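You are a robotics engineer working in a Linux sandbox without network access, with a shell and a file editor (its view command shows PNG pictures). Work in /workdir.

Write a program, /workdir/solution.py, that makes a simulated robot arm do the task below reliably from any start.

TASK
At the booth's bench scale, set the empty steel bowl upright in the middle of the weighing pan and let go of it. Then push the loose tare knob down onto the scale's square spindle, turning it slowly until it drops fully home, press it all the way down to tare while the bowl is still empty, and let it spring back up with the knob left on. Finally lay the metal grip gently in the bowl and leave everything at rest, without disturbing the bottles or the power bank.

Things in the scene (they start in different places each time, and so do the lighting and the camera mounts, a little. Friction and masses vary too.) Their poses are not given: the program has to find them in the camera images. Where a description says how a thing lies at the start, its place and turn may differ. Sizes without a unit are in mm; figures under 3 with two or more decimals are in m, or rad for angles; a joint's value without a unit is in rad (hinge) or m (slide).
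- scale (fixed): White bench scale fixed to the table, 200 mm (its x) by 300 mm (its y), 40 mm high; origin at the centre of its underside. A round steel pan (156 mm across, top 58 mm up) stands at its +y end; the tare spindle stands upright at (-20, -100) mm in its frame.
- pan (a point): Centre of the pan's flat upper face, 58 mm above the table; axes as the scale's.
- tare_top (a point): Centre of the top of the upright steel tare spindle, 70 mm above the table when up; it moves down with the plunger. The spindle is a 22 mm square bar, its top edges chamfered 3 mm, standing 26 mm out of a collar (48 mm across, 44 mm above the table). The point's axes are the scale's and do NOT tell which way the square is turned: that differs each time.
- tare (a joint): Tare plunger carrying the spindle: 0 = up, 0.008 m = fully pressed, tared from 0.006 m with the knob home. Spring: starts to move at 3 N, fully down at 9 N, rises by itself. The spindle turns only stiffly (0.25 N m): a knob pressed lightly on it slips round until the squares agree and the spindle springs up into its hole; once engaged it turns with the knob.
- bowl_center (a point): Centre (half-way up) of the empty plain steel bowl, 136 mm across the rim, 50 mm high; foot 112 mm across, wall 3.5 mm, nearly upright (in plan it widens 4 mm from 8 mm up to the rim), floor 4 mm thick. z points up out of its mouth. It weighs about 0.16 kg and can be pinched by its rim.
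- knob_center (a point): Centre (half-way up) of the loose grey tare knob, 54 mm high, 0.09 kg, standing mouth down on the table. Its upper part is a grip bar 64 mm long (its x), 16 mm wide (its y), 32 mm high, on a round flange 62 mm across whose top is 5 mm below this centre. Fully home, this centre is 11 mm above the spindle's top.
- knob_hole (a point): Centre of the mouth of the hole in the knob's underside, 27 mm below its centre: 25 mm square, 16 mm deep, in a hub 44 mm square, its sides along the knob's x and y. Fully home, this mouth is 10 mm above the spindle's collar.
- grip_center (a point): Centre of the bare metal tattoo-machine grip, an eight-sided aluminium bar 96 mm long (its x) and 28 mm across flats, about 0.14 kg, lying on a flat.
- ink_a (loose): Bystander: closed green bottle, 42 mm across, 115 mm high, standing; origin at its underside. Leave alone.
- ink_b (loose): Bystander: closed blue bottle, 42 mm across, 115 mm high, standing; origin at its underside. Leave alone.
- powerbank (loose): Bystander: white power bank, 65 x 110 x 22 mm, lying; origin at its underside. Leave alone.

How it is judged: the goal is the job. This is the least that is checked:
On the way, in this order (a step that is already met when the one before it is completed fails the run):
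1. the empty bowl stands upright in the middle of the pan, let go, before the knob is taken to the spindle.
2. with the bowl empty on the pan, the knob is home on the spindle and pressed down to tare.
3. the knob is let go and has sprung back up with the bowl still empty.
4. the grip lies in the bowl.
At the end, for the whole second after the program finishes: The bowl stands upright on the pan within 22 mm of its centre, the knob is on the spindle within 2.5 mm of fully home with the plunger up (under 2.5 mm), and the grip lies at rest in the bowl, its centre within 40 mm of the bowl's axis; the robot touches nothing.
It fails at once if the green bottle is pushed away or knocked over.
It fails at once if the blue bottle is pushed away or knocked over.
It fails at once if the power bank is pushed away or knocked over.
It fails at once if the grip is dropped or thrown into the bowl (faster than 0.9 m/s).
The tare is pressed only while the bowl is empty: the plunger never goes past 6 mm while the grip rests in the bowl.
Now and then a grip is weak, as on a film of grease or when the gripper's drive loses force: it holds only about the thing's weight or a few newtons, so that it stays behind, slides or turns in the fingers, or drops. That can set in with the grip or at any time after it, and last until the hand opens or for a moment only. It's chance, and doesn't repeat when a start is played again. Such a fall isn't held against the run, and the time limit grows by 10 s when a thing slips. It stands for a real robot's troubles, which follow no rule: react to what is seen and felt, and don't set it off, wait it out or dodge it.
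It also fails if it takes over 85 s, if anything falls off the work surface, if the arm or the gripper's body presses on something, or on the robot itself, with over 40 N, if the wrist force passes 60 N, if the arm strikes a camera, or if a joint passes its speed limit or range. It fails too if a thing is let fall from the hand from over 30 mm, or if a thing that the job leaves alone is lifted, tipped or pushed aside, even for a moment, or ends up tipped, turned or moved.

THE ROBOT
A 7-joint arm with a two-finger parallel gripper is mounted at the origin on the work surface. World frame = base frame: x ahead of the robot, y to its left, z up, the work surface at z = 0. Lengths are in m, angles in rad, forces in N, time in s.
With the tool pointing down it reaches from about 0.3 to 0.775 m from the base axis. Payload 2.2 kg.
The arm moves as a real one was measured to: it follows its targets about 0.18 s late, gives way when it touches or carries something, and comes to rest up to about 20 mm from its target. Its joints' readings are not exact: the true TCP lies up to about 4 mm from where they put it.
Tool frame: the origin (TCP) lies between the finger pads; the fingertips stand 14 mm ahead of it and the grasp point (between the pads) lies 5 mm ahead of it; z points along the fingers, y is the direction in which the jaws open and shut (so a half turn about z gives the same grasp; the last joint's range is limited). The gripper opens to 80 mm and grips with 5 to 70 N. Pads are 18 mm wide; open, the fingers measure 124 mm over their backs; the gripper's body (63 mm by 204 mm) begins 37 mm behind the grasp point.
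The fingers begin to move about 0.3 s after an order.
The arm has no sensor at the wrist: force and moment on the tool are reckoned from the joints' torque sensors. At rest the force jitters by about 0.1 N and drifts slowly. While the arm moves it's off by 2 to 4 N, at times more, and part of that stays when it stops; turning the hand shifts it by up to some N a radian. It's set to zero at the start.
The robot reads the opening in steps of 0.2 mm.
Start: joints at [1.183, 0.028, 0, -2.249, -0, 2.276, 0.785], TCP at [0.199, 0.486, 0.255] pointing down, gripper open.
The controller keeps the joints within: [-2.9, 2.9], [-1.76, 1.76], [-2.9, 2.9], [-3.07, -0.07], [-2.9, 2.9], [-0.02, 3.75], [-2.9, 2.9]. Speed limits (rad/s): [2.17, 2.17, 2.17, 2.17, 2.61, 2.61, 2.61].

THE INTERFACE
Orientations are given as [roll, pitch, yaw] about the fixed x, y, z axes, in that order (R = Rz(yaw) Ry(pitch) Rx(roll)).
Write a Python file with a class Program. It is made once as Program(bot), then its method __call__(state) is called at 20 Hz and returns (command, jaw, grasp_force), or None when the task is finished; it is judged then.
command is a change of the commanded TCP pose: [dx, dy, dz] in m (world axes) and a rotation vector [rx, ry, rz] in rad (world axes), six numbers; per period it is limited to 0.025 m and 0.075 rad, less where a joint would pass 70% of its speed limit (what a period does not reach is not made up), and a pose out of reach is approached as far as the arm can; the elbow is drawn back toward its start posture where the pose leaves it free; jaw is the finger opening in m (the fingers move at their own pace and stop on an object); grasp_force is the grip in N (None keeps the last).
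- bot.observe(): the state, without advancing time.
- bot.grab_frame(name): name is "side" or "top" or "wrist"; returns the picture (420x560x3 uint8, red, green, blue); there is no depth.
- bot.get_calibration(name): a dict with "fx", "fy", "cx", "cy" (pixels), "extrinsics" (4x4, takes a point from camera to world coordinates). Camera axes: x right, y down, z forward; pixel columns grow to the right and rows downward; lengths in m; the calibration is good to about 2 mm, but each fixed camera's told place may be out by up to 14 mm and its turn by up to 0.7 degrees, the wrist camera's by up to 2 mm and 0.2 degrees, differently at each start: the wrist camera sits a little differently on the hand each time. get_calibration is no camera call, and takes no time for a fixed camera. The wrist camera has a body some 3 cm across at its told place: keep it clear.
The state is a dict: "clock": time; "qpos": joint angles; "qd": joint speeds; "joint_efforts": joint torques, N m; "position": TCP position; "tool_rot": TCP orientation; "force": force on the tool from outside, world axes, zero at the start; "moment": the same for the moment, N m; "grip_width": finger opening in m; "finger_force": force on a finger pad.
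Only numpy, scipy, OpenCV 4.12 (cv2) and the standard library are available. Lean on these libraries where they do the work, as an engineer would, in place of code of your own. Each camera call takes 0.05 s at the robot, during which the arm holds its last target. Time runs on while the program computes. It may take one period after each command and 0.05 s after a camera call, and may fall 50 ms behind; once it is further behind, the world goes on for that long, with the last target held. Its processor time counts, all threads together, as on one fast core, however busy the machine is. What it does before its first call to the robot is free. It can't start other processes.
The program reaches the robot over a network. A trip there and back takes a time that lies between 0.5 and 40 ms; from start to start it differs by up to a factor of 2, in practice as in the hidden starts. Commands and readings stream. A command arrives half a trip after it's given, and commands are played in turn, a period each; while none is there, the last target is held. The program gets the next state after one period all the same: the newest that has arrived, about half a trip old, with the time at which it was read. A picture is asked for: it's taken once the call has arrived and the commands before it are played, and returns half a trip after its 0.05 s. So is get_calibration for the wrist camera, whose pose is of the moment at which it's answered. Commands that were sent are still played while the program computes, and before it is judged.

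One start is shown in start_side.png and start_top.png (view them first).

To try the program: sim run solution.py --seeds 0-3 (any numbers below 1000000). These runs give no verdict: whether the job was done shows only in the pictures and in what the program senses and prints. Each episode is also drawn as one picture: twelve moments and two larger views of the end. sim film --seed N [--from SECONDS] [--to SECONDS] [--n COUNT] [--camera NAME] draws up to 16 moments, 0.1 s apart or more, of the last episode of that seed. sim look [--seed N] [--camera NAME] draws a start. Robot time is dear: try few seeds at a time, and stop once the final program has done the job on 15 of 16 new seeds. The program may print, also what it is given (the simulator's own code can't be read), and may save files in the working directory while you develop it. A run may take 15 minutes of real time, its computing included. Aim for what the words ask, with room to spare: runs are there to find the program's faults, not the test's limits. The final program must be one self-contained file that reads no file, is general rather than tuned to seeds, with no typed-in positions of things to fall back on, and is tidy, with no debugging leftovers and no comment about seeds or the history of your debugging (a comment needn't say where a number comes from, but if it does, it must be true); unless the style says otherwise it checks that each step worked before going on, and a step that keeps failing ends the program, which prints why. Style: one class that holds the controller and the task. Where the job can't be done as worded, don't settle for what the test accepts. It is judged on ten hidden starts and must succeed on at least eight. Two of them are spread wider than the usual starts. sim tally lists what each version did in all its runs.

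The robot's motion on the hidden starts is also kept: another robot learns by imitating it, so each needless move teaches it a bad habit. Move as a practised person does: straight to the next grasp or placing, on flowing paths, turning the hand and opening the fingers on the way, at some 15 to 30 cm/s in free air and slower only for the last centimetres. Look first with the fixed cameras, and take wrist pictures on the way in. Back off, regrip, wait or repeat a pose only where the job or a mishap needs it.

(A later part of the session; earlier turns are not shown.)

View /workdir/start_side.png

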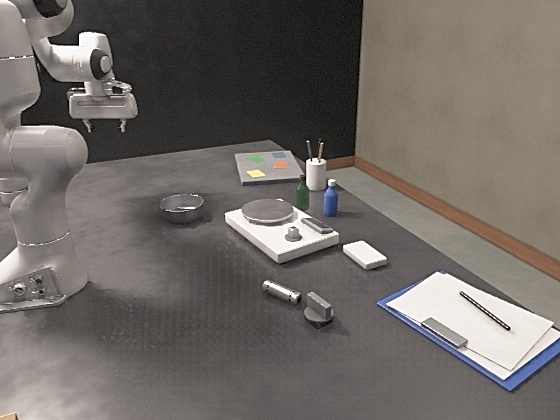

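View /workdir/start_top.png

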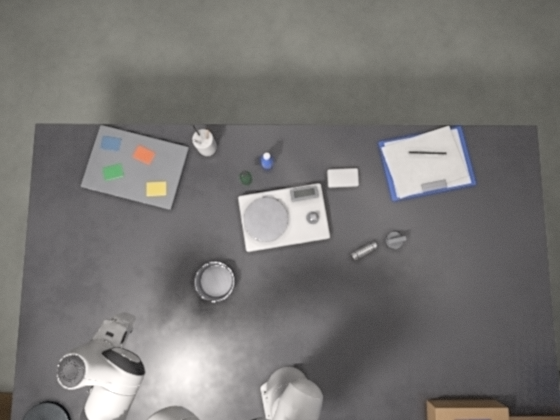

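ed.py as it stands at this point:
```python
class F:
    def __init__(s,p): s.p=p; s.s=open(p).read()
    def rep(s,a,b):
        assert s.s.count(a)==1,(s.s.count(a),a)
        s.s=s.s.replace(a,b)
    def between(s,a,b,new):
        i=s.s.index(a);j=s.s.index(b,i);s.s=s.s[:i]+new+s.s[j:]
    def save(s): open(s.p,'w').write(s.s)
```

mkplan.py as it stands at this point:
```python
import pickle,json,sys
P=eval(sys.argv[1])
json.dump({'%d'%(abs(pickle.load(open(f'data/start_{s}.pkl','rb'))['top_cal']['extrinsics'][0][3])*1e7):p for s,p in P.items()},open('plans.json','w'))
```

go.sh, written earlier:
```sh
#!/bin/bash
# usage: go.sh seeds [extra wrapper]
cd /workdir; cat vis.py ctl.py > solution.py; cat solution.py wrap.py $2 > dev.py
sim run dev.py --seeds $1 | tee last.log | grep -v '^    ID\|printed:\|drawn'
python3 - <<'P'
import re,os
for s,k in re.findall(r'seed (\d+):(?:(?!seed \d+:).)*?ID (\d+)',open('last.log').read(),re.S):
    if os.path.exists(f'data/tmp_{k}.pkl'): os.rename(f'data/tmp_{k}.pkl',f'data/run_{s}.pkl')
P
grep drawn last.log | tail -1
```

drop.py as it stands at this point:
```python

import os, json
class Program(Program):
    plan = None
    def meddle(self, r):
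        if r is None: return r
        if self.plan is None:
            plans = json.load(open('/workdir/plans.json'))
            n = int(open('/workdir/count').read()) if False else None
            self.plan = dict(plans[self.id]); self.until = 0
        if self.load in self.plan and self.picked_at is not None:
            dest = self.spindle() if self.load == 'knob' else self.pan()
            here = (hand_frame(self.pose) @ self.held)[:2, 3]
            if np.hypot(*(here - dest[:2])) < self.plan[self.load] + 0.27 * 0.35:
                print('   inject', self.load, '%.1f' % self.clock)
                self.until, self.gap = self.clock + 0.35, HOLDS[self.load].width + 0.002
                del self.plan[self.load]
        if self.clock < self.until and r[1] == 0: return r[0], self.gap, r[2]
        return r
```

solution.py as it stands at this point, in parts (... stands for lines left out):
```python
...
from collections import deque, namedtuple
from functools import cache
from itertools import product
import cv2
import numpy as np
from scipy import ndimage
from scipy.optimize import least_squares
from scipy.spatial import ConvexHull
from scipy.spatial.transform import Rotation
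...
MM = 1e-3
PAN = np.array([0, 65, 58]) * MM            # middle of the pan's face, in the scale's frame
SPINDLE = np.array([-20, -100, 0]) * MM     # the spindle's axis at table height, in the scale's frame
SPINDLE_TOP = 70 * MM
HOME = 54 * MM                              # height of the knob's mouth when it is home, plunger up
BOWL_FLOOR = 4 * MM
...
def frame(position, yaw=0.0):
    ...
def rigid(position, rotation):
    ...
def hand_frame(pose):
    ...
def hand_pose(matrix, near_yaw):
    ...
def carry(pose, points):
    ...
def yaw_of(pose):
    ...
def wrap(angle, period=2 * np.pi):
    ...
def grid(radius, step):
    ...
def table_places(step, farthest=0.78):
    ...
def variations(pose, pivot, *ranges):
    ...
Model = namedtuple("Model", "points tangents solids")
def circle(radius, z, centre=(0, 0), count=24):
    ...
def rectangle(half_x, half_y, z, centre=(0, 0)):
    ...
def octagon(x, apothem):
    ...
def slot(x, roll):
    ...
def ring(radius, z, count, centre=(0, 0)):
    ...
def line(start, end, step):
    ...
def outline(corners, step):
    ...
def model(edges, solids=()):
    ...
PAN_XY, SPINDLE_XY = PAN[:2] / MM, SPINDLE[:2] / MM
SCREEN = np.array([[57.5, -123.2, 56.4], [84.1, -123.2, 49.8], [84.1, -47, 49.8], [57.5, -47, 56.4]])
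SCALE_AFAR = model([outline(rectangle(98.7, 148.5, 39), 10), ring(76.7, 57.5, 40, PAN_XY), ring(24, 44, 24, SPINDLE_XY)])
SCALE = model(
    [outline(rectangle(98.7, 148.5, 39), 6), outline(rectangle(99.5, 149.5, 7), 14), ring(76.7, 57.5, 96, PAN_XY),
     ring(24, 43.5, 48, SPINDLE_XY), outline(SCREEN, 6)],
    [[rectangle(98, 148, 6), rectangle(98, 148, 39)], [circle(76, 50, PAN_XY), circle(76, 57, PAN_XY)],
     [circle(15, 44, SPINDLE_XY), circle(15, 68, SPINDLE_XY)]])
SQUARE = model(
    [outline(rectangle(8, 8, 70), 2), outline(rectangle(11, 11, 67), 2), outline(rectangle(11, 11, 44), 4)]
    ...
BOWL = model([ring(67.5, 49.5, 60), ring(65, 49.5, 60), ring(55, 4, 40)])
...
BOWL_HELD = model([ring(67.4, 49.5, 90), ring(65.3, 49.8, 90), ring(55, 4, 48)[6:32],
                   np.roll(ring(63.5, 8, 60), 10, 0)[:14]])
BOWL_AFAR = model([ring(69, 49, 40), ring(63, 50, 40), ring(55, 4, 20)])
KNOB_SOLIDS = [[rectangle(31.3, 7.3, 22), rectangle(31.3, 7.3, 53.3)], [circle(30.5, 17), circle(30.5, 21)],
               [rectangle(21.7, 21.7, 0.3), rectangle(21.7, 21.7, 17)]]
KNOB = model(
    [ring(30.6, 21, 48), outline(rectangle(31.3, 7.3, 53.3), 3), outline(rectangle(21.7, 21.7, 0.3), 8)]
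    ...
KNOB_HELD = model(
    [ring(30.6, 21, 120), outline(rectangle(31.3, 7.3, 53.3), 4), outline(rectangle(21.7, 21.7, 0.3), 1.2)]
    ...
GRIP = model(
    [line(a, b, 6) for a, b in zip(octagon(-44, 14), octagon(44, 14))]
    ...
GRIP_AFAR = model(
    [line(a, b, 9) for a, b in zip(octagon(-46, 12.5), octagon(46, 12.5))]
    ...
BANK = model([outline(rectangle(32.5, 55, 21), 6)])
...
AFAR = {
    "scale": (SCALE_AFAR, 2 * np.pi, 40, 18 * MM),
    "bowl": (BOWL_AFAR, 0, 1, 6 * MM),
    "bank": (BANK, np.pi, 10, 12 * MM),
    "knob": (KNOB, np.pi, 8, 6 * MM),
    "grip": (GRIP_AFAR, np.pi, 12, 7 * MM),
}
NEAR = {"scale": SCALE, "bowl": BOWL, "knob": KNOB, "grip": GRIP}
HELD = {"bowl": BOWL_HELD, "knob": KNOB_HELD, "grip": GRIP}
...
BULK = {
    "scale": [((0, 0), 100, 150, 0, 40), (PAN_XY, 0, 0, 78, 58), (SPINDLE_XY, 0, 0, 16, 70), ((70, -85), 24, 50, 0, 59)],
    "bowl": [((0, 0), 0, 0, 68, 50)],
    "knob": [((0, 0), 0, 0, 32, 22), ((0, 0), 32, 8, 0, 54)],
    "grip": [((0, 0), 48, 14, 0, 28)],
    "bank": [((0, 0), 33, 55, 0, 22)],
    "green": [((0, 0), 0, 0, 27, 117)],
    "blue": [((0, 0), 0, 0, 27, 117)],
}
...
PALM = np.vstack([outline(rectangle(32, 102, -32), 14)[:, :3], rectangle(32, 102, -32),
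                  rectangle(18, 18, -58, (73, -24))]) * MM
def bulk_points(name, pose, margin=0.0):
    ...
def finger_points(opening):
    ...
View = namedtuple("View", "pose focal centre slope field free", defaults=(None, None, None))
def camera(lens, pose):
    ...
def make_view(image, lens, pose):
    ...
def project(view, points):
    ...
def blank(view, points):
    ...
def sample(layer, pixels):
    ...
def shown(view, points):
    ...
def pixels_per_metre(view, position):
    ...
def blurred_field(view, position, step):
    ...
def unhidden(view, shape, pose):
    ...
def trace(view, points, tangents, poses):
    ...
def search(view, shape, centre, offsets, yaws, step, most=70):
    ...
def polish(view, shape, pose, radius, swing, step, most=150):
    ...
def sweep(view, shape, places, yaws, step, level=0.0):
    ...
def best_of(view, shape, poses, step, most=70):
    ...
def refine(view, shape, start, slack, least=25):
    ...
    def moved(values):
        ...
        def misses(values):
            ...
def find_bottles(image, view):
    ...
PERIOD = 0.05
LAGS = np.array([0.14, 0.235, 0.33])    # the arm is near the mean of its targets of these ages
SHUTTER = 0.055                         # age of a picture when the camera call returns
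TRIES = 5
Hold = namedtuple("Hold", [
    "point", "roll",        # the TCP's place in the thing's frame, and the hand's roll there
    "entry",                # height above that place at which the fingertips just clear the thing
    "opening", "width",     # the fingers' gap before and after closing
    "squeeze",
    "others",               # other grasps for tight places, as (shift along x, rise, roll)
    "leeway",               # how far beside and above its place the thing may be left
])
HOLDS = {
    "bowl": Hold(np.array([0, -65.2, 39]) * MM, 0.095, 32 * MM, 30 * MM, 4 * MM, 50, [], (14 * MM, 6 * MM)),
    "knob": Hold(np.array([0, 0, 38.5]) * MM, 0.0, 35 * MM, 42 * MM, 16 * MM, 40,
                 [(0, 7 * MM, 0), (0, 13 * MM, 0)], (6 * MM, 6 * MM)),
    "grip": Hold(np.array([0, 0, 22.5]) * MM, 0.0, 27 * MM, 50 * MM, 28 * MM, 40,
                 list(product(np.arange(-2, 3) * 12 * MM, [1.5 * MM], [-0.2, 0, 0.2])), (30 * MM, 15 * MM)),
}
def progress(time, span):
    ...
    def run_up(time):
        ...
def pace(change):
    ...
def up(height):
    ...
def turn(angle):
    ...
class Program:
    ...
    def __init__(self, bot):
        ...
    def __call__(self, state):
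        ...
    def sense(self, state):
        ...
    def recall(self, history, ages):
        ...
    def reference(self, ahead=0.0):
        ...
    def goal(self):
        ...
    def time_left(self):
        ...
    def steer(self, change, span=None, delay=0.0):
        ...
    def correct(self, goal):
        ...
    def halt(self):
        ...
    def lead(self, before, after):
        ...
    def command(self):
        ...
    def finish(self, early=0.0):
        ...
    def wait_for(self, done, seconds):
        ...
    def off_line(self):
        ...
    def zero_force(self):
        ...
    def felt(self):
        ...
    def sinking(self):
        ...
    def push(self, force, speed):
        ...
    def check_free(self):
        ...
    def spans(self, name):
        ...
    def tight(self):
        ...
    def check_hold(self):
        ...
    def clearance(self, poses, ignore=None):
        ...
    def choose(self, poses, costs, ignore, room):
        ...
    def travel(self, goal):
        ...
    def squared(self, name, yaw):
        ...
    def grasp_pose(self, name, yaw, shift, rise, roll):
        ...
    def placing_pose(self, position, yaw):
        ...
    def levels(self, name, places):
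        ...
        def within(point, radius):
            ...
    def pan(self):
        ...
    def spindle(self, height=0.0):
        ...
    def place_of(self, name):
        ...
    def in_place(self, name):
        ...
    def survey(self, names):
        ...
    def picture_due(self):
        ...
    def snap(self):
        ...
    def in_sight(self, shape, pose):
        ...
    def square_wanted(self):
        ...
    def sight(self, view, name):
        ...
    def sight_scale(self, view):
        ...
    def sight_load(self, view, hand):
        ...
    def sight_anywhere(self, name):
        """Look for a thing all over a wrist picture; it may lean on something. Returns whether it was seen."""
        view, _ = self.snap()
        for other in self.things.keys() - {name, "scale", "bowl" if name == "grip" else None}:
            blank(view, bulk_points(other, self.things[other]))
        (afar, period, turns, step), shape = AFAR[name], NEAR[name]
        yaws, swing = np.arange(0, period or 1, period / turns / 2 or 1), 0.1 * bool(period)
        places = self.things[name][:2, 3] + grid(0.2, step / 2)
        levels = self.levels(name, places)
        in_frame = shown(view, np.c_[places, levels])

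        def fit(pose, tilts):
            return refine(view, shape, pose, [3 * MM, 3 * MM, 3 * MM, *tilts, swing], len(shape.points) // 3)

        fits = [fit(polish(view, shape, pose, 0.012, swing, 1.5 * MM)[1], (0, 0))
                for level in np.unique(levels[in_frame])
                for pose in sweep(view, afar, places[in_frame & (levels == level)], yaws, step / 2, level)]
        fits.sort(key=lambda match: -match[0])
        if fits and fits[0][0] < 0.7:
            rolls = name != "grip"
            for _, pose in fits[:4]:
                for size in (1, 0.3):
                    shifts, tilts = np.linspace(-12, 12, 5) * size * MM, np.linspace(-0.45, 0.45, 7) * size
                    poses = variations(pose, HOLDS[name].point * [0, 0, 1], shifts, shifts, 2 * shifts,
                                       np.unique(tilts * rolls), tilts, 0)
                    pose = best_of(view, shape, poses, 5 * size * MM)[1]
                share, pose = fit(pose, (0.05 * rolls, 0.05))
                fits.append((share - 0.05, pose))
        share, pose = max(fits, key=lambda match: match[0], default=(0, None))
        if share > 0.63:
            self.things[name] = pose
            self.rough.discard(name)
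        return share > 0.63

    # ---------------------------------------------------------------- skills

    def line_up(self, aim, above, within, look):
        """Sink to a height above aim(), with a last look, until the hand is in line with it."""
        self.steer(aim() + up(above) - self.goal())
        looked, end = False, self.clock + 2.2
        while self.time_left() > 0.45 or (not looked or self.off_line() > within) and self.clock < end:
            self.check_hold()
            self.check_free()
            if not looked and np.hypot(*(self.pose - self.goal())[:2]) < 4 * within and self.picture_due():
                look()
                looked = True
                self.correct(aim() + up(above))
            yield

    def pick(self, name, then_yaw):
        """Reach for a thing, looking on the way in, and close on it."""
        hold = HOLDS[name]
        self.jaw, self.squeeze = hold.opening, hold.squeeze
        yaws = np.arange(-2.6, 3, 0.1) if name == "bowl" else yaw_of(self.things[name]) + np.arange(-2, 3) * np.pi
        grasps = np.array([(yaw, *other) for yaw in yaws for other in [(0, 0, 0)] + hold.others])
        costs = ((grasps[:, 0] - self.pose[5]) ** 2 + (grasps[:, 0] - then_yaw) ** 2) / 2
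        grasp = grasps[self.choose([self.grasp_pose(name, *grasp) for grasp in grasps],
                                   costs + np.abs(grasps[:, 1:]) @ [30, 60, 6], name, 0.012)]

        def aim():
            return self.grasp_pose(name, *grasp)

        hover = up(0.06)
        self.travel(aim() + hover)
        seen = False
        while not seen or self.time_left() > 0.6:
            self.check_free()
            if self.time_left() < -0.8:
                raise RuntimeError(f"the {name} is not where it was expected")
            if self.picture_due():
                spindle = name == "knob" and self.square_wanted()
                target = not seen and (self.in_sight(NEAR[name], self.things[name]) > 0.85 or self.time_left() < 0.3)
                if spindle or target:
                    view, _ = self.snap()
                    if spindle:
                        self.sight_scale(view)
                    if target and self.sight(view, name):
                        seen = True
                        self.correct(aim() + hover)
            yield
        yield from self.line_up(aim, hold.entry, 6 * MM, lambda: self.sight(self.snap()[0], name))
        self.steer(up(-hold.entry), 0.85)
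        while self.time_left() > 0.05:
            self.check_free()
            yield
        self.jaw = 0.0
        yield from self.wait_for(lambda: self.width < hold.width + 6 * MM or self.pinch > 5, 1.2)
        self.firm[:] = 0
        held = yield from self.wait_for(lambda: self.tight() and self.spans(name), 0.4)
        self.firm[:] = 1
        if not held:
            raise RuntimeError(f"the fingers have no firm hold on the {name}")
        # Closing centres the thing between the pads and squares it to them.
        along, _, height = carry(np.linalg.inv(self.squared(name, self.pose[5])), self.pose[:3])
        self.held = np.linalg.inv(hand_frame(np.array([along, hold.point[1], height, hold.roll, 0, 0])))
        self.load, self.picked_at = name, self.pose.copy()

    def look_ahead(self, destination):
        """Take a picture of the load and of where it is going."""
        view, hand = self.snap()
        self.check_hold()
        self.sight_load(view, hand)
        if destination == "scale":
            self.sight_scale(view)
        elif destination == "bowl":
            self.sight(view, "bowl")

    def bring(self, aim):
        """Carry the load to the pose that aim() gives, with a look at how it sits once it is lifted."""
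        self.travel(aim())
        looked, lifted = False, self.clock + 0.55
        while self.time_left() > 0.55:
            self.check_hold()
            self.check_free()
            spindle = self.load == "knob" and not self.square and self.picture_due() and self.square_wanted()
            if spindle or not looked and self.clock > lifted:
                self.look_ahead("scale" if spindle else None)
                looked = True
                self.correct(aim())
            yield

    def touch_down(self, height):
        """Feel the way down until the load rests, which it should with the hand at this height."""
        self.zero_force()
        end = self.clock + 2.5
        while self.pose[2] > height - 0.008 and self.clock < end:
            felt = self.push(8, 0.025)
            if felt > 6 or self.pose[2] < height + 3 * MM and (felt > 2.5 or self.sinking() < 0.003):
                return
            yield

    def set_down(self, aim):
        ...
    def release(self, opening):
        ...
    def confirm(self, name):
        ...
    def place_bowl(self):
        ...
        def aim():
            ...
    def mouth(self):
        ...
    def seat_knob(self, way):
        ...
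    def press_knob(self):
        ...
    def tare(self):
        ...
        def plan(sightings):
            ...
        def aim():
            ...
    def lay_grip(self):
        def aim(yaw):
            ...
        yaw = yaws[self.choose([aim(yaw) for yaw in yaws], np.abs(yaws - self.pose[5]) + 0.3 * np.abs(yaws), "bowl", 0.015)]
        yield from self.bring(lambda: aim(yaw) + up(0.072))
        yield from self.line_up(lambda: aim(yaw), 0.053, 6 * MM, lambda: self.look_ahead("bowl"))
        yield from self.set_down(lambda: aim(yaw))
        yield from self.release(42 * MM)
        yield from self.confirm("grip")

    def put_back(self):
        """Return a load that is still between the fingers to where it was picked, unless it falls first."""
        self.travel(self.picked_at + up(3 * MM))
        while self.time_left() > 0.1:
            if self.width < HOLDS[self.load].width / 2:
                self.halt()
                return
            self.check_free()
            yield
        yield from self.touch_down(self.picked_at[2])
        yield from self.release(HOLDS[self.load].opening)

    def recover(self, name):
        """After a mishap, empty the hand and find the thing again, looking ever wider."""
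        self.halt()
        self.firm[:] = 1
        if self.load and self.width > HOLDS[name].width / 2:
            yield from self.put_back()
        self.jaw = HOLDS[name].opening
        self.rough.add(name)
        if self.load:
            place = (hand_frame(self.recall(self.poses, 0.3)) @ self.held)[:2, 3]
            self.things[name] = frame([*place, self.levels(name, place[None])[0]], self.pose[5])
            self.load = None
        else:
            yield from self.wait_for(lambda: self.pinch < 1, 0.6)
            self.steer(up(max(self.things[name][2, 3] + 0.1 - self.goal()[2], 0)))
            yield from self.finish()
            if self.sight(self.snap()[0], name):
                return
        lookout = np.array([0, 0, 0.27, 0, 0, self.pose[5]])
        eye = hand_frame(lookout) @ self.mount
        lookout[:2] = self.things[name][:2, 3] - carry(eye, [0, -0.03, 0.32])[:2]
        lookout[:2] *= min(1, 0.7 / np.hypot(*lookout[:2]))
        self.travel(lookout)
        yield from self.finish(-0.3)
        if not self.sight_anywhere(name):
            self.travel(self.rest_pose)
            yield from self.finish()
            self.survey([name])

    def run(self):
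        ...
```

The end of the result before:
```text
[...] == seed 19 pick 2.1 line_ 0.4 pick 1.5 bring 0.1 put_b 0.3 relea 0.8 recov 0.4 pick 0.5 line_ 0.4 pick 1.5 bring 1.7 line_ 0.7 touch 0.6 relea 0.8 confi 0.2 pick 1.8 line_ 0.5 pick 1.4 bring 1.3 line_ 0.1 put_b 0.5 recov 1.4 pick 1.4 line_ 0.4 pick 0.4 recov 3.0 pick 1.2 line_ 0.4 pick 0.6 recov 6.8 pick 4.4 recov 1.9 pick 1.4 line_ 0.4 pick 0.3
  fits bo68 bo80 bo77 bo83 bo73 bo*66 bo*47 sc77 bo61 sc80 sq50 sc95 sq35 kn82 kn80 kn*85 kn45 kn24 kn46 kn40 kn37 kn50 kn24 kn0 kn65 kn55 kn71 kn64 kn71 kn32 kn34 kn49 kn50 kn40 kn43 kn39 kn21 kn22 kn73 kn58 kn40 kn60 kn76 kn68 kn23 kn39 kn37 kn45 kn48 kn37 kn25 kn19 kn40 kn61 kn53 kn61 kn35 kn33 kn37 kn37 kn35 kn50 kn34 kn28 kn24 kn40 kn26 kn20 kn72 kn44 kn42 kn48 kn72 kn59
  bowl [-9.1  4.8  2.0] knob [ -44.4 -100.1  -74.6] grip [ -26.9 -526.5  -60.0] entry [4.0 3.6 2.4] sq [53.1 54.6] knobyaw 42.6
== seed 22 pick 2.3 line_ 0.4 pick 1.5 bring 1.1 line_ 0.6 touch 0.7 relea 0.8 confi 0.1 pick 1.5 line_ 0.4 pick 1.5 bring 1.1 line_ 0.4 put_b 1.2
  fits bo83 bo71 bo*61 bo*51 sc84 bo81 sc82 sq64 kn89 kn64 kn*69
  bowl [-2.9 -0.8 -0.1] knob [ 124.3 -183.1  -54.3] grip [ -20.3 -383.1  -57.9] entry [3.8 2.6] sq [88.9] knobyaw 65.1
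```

```bash
cd /workdir && python3 show.py 11 p 12 34 >/dev/null; cp pics/w.png pics/w16.png; python3 show.py 19 p 16 45 > /dev/null;  python3 show.py 22 t 11.8 14 2 | sed 's/  */ /g'
```

View /workdir/pics/w16.png

View /workdir/pics/w.png

```text
11.80 [ 590.3 -167.1 136.1] e [ 32.5 -52.1 5.7] s [-46.6 52.3 0.8] rpy [ 0.6 0.1 -20.4] F [ 2.0 -0.3 0.2] Mz-0.26 w15.9 ff40 ['line_up:885'] 1
11.90 [ 575.3 -142.2 132.7] e [ 29.3 -44.8 5.7] s [-37.7 42.8 -2.1] rpy [ 0.5 0.3 -19.2] F [-0.9 0.3 0.8] Mz0.05 w15.9 ff40 ['line_up:885'] 3
12.00 [ 560.9 -120.6 128.9] e [ 23.0 -35.0 7.3] s [-25.8 31.6 -4.4] rpy [ 0.5 0.4 -18.0] F [-2.9 0.4 -0.4] Mz0.17 w15.9 ff40 ['line_up:885'] 3
12.10 [ 549.6 -103.1 124.7] e [ 15.7 -23.5 6.3] s [-16.6 20.2 -2.3] rpy [ 0.5 0.5 -17.0] F [-1.7 0.3 0.5] Mz0.03 w15.9 ff40 ['line_up:885'] 1
12.20 [542.4 -90.6 120.1] e [ 8.0 -10.4 1.0] s [-7.4 7.0 4.9] rpy [ 0.4 0.4 -16.3] F [-0.7 2.2 0.0] Mz0.31 w17.7 ff0 ['put_back:1111'] 1
12.30 [538.8 -83.5 117.3] e [ 1.7 0.9 -5.2] s [ 0.6 -5.1 13.4] rpy [ 0.4 0.3 -15.8] F [-0.9 1.8 0.4] Mz0.27 w17.9 ff1 ['put_back:1111'] 0
12.40 [537.9 -81.7 117.1] e [ -5.8 12.4 -11.4] s [ 11.5 -17.4 18.1] rpy [ 0.3 0.3 -15.6] F [-0.5 1.9 -0.8] Mz0.23 w17.9 ff1 ['put_back:1111'] 0
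12.50 [538.9 -82.9 119.1] e [-15.4 26.8 -13.3] s [ 24.5 -32.3 17.2] rpy [ 0.3 0.1 -15.7] F [-1.5 3.4 0.3] Mz0.27 w16.6 ff25 ['put_back:1111'] 0
12.60 [544.2 -88.1 124.3] e [-23.8 41.9 -9.1] s [ 35.2 -47.6 11.0] rpy [ 0.3 -0.7 -16.1] F [-1.9 2.8 -1.7] Mz0.43 w16.1 ff38 ['put_back:1111'] 0
12.70 [ 552.2 -100.3 131.6] e [-30.9 52.0 -0.1] s [ 44.3 -58.1 -1.3] rpy [ 0.2 -1.2 -17.1] F [-1.8 3.0 -1.2] Mz0.42 w16.1 ff38 ['put_back:1111'] 0
12.80 [ 563.9 -118.7 137.7] e [-34.3 56.0 12.8] s [ 53.0 -64.2 -19.9] rpy [ 0.1 -1.4 -18.7] F [-1.2 4.5 -0.4] Mz0.69 w16.1 ff38 ['put_back:1111'] 0
12.90 [ 578.5 -141.1 139.0] e [-34.8 55.9 27.8] s [ 55.3 -65.2 -38.4] rpy [ -0.1 -1.5 -20.2] F [-2.3 4.6 1.1] Mz0.86 w16.1 ff38 ['put_back:1111'] 1
13.00 [ 595.5 -165.7 132.9] e [-32.7 53.3 42.0] s [ 53.8 -62.6 -53.4] rpy [ -0.4 -1.6 -21.4] F [-1.3 3.5 1.3] Mz0.66 w16.1 ff38 ['put_back:1111'] 0
13.10 [ 612.7 -190.4 118.7] e [-28.2 47.4 49.3] s [ 46.8 -55.6 -57.5] rpy [ -0.7 -1.6 -22.6] F [-1.4 3.9 2.1] Mz0.82 w16.1 ff38 ['put_back:1111'] 0
13.20 [ 628.4 -213.7 97.8] e [-21.7 37.7 44.8] s [ 35.3 -44.0 -48.2] rpy [ -1.0 -1.4 -23.6] F [-2.1 3.2 1.3] Mz0.81 w16.1 ff38 ['put_back:1111'] 0
13.30 [ 640.7 -233.8 74.1] e [-14.6 25.3 30.3] s [ 22.9 -29.8 -29.5] rpy [ -1.2 -1.2 -24.5] F [0.8 3.5 1.2] Mz0.70 w16.1 ff38 ['put_back:1111'] 0
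13.40 [ 648.7 -248.9 53.7] e [-7.9 12.0 12.0] s [ 13.9 -15.8 -9.4] rpy [ -1.3 -1.1 -25.3] F [-8.7 8.0 29.7] Mz0.80 w15.7 ff40 [] 13
```

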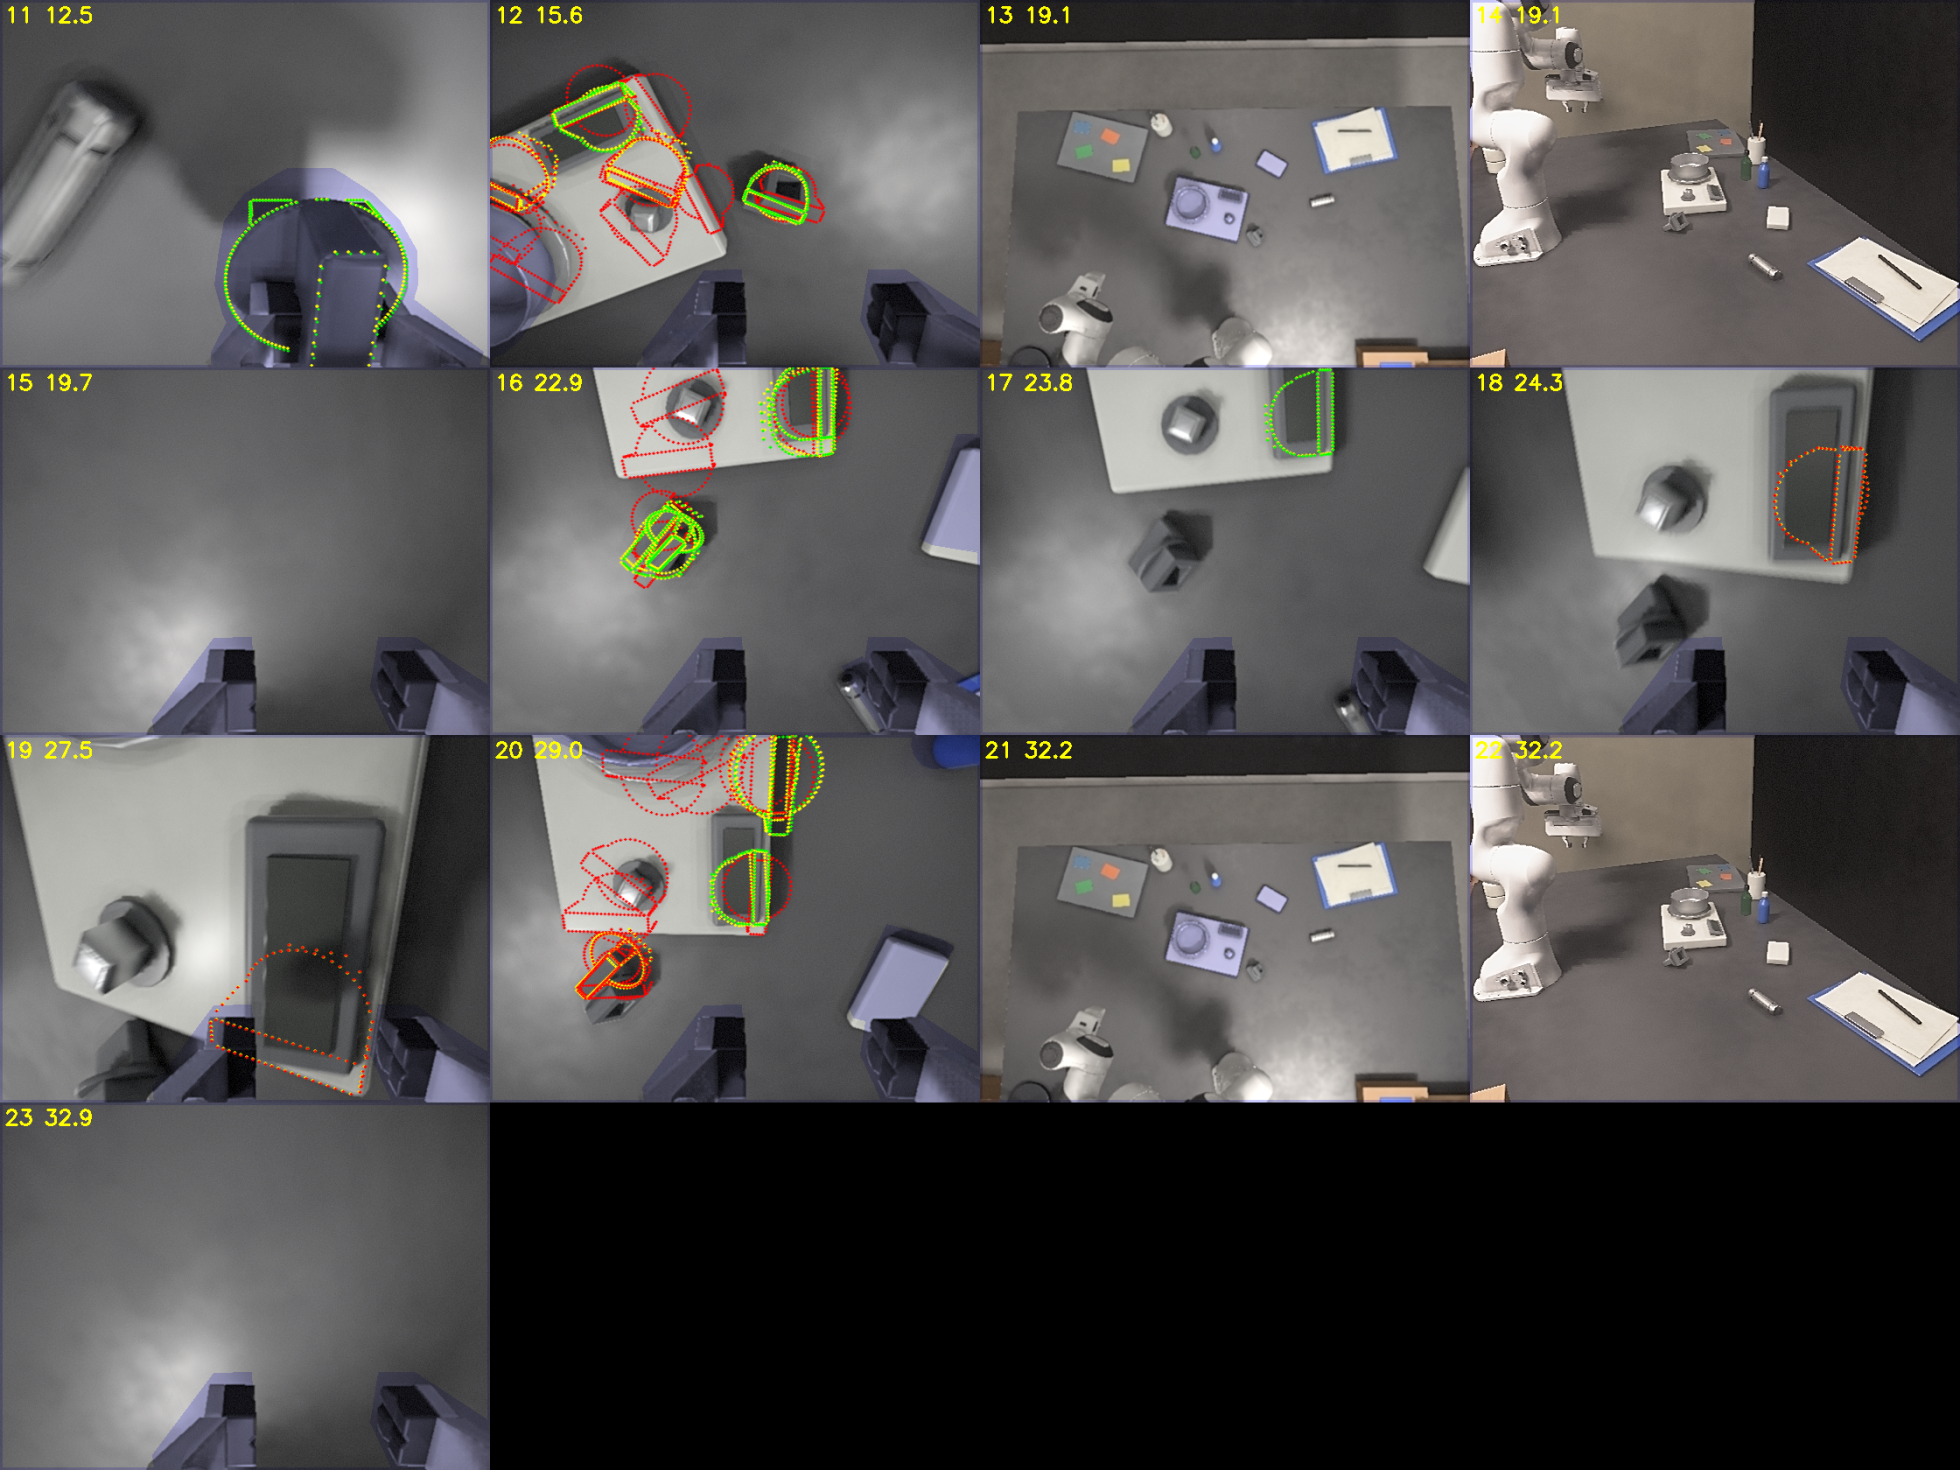

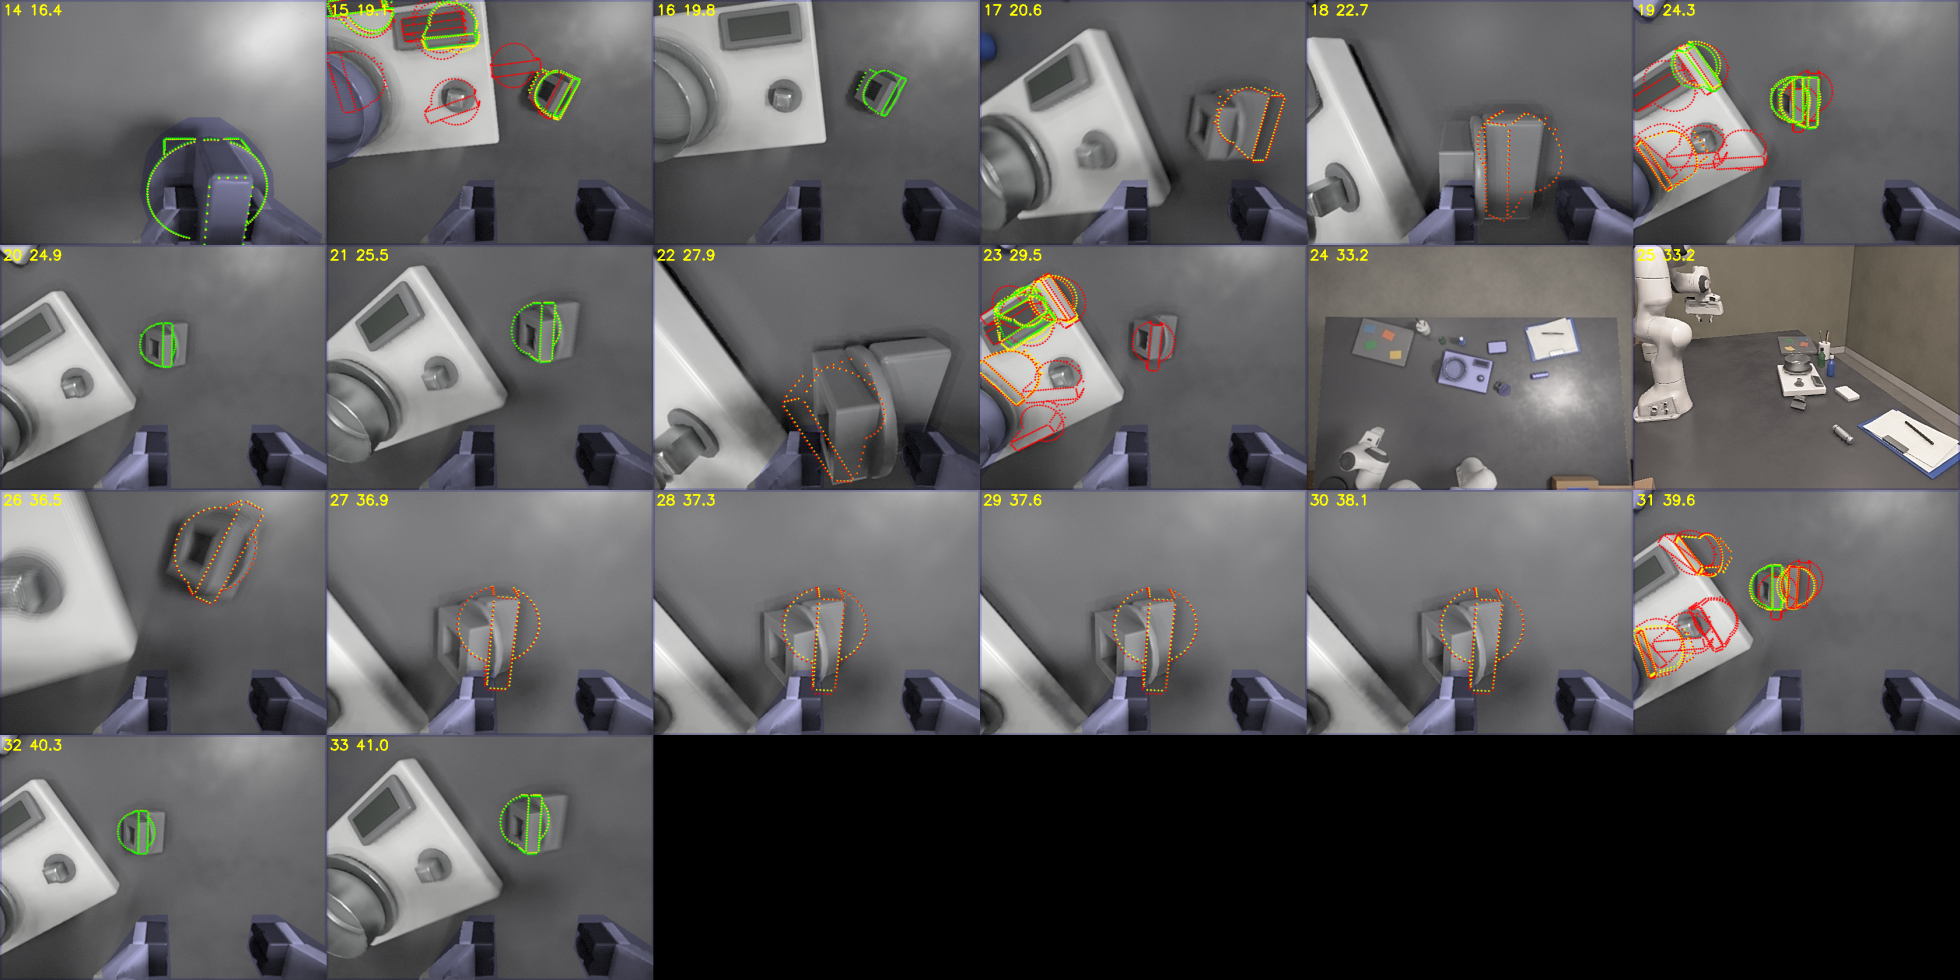

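```bash
cd /workdir && python3 - <<'E'
from ed import F
f=F('ctl.py')
f.rep('''            blank(view, bulk_points(other, self.things[other]))
''','''            blank(view, bulk_points(other, self.things[other]))
        blank(view, carry(self.things["scale"], SCREEN * MM))
''')
f.rep("if fits and fits[0][0] < 0.7:\n            rolls = name != \"grip\"","if name != \"knob\" and fits and fits[0][0] < 0.7:\n            rolls = name == \"bowl\"")
f.between("    def line_up","    def pick",'''    def line_up(self, aim, above, within, look):
        """Sink to a height above aim() until the hand is in line with it. Returns whether a last look saw it."""
        self.steer(aim() + up(above) - self.goal())
        seen, end = False, self.clock + 1.8
        while self.time_left() > 0.45 or (not seen or self.off_line() > within) and self.clock < end:
            self.check_hold()
            self.check_free()
            if not seen and np.hypot(*(self.pose - self.goal())[:2]) < 4 * within and self.picture_due():
                seen = look()
                self.correct(aim() + up(above))
            yield
        return seen

''')
f.rep('''        yield from self.line_up(aim, hold.entry, 6 * MM, lambda: self.sight(self.snap()[0], name))
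''','''        if not (yield from self.line_up(aim, hold.entry, 6 * MM, lambda: self.sight(self.snap()[0], name))):
            raise RuntimeError(f"the {name} is not seen under the hand")
''')
f.between("    def look_ahead","    def touch_down",'''    def look_ahead(self, destination):
        """Take a picture of the load and of where it is going. Returns whether that was seen."""
        view, hand = self.snap()
        self.check_hold()
        self.sight_load(view, hand)
        return self.sight_scale(view) if destination == "scale" else destination and self.sight(view, destination)

    def bring(self, aim):
        """Carry the load to the pose that aim() gives. Look how it sits once it is lifted, and if it feels loose."""
        self.travel(aim())
        unsure, lifted = True, self.clock + 0.55
        while self.time_left() > 0.55:
            self.check_hold()
            self.check_free()
            unsure = unsure or not self.tight()
            if self.clock > lifted and self.picture_due():
                spindle = self.load == "knob" and not self.square and self.square_wanted()
                if unsure or spindle:
                    self.look_ahead("scale" if spindle else None)
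                    self.correct(aim())
                    unsure = False
            yield

''')
f.between("    def put_back","        self.jaw = HOLDS[name].opening\n        self.rough",'''    def put_back(self):
        """Return a load that is still between the fingers to where it was picked, unless it falls first."""
        self.travel(self.picked_at + up(0.025 if self.tight() else 0.003))
        while self.time_left() > 0.1:
            if self.pinch < 1:
                self.halt()
                return
            yield
        yield from self.touch_down(self.picked_at[2])
        yield from self.release(HOLDS[self.load].opening)

    def recover(self, name):
        """After a mishap, empty the hand and find the thing again, looking ever wider."""
        self.halt()
        self.firm[:] = 1
        if self.load and (yield from self.wait_for(lambda: self.pinch > 1, 0.3)):
            yield from self.put_back()
''')
f.rep("self.recall(self.poses, 0.3)) @ self.held","self.recall(self.poses, 0.5)) @ self.held")
f.save()
E
sed -i 's/HOLDS\[self.load\].width + 0.002/HOLDS[self.load].width + (0.012 if self.load == "bowl" else 0.002)/' drop.py
python3 show.py 12 p 26 36 > /dev/null; cp pics/w.png pics/w16.png
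python3 mkplan.py "{12:dict(bowl=.13,grip=.2),19:dict(bowl=.07,grip=.13),22:dict(bowl=.10,grip=.17),11:dict(bowl=.05,knob=.14)}"; ./go.sh 11,12,19,22 drop.py; grep drawn last.log; python3 summ.py 11 12 19 22
```

View /workdir/pics/w16.png

```text
seed 11: ran (43.29 s, 1.36 s of it while the program computed)
  peaks (forces smoothed over 0.04 s; joint_speed as a share of its limit): {'wrist_N': 3.9, 'joint_speed': 0.33}
       inject bowl 5.0
    At 5.3 s the bowl slipped.
    At 16.6 s the fingers have no firm hold on the knob.
       inject knob 21.3
    At 21.6 s the knob slipped.
    At 26.7 s the fixed cameras do not show the knob.
    At 34.1 s the fixed cameras do not show the knob.
    At 41.6 s the fixed cameras do not show the knob.
    Giving up: the step with the knob keeps failing
seed 12: ran (41.78 s, 0.58 s of it while the program computed)
  peaks (forces smoothed over 0.04 s; joint_speed as a share of its limit): {'wrist_N': 16.61, 'joint_speed': 0.59}
       inject bowl 4.6
    At 4.9 s the bowl slipped.
    At 16.6 s the hold on the knob is weak.
       inject grip 30.5
    At 30.9 s the grip slipped.
    Done.
seed 19: ran (37.74 s, 0.72 s of it while the program computed)
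  peaks (forces smoothed over 0.04 s; joint_speed as a share of its limit): {'wrist_N': 34.04, 'joint_speed': 0.51}
       inject bowl 5.6
    At 5.9 s the bowl slipped.
       inject grip 27.0
    At 27.3 s the grip slipped.
    At 30.6 s the hand bumped into something.
    At 33.0 s the hand bumped into something.
    At 34.4 s the hand bumped into something.
    At 36.4 s the hand bumped into something.
    Giving up: the step with the grip keeps failing
seed 22: ran (55.28 s, 2.16 s of it while the program computed)
  peaks (forces smoothed over 0.04 s; joint_speed as a share of its limit): {'wrist_N': 15.57, 'joint_speed': 0.54}
       inject bowl 4.9
    At 5.3 s the bowl slipped.
       inject grip 26.2
    At 26.5 s the grip slipped.
    At 31.5 s the fixed cameras do not show the grip.
    At 38.9 s the fixed cameras do not show the grip.
    At 46.3 s the fixed cameras do not show the grip.
    At 53.7 s the fixed cameras do not show the grip.
    Giving up: the step with the grip keeps failing
4 run
seed 22 drawn, picture: /workdir/pics/film_60_22.png
seed 11 drawn, picture: /workdir/pics/film_60_11.png
seed 12 drawn, picture: /workdir/pics/film_60_12.png
seed 19 drawn, picture: /workdir/pics/film_60_19.png
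seed 22 drawn, picture: /workdir/pics/film_60_22.png
== seed 11 pick 1.8 line_ 0.6 pick 1.4 bring 1.3 line_ 0.2 recov 1.8 pick 0.5 line_ 0.7 pick 1.4 bring 0.2 line_ 0.6 touch 0.8 relea 0.8 confi 0.2 pick 2.4 line_ 0.6 pick 1.2 recov 0.8 pick 0.5 line_ 0.4 pick 1.4 bring 1.9 recov 20.0
  fits bo58 bo56 bo*48 bo14 bo10 bo14 bo17 bo17 bo10 bo76 bo78 bo23 bo80 bo68 bo*47 sc71 bo65 sc68 sq66 sc88 sq55 kn70 kn83 kn75 kn73 kn72 kn*73 kn55 kn40 kn53 kn31 kn47 kn27 kn0 kn44 kn42 kn38 kn0 kn40 kn44 kn39
  bowl [-6.4  6.9  2.6] knob [ -14.1 -192.5  -54.0] grip [  15.9 -548.9  -60.6] entry [3.3 2.5 2.6] sq [32.2 43.7] knobyaw 50.9
== seed 12 pick 1.9 line_ 0.5 pick 1.4 bring 1.1 recov 1.7 pick 0.7 line_ 0.6 pick 1.4 bring 1.2 line_ 0.5 touch 0.8 relea 0.8 confi 0.2 pick 1.8 line_ 0.4 pick 1.4 bring 0.2 put_b 0.3 relea 0.8 recov 0.4 pick 0.5 line_ 0.4 pick 1.4 bring 1.5 line_ 0.6 seat_ 1.3 press 1.0 relea 0.8 confi 0.1 pick 1.3 line_ 0.6 pick 1.4 bring 1.8 recov 1.6 pick 1.0 line_ 0.6 pick 1.5 bring 1.5 line_ 0.5 set_d 0.8 touch 0.8 relea 0.8 confi 0.1
  fits bo93 bo80 bo*73 bo85 bo82 bo10 bo14 bo13 bo3 bo53 bo30 bo83 bo82 bo*51 bo*53 sc91 bo73 sc81 sq57 kn74 kn83 kn83 kn85 kn85 kn*84 kn*80 sc88 kn76 gr75 gr73 gr*68 gr65 gr47 gr34 gr48 gr34 gr29 gr32 gr26 gr22 gr70 gr66 gr65 gr36 gr67 gr70 gr*72 gr*60 bo78 gr70
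  bowl [-9.9  1.4  1.1] knob [-1.0 -0.3  0.6] grip [ 2.9 -3.1  4.0] entry [3.5 3.6 2.0 1.9 5.8 1.6] sq [64.8] knobyaw 66.0
== seed 19 pick 2.1 line_ 0.4 pick 1.5 bring 1.7 line_ 0.2 recov 1.7 pick 0.5 line_ 0.7 pick 1.5 bring 0.3 line_ 0.8 touch 0.6 relea 0.8 confi 0.2 pick 1.8 line_ 0.4 pick 1.5 bring 1.3 line_ 0.6 seat_ 1.1 press 1.1 relea 0.8 confi 0.1 pick 1.7 line_ 0.4 pick 1.4 bring 2.2 recov 1.6 pick 1.1 line_ 0.4 pick 0.1 recov 1.4 pick 0.5 line_ 0.5 recov 2.4 pick 0.5 line_ 0.6
  fits bo68 bo80 bo*71 bo18 bo18 bo21 bo28 bo26 bo16 bo79 bo31 bo79 bo54 bo*58 sc78 bo55 sc72 sq48 sc88 sq37 kn81 kn82 kn*79 kn*87 sc77 kn69 gr60 gr73 gr*74 gr27 gr24 gr24 gr33 gr72 gr38 gr27 gr33 gr25 gr33 gr70 gr64 gr76 gr76 gr80 gr80 gr82 gr78 gr77
  bowl [-6.8 -1.6  0.9] knob [-1.7 -0.8  0.7] grip [ -25.1 -112.8  -21.8] entry [4.0 3.2 1.8 2.0] sq [50.8 60.2] knobyaw 56.6
== seed 22 pick 2.3 line_ 0.4 pick 1.4 bring 1.1 line_ 0.0 recov 1.7 pick 1.0 line_ 0.7 pick 1.4 bring 0.5 line_ 0.7 touch 1.1 relea 0.8 confi 0.2 pick 1.4 line_ 0.4 pick 1.4 bring 1.1 line_ 0.6 seat_ 1.4 press 1.1 relea 0.8 confi 0.2 pick 1.3 line_ 0.6 pick 1.4 bring 1.5 recov 27.2
  fits bo85 bo72 bo*65 bo12 bo9 bo5 bo44 bo31 bo66 bo66 bo14 bo75 bo75 bo75 bo70 bo72 bo63 bo*44 sc93 bo81 sc88 sq65 kn93 kn71 kn*67 kn*75 sc86 kn62 gr76 gr82 gr*83 gr26 gr22 gr33 gr0 gr50 gr50 gr50 gr50 gr41 gr37 gr0 gr30 gr21 gr10 gr57 gr0 gr23 gr0 gr38 gr25 gr35 gr0 gr30 gr26 gr25 gr0 gr26 gr0 gr38 gr28 gr36 gr49 gr0 gr32 gr22 gr32 gr0 gr46 gr52 gr57 gr50 gr62 gr38
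  bowl [ 0.8 -0.4 -0.4] knob [1.4 1.6 0.7] grip [ -15.6 -217.6  -57.6] entry [4.2 1.4 1.7 5.2] sq [89.5] knobyaw 88.4
```

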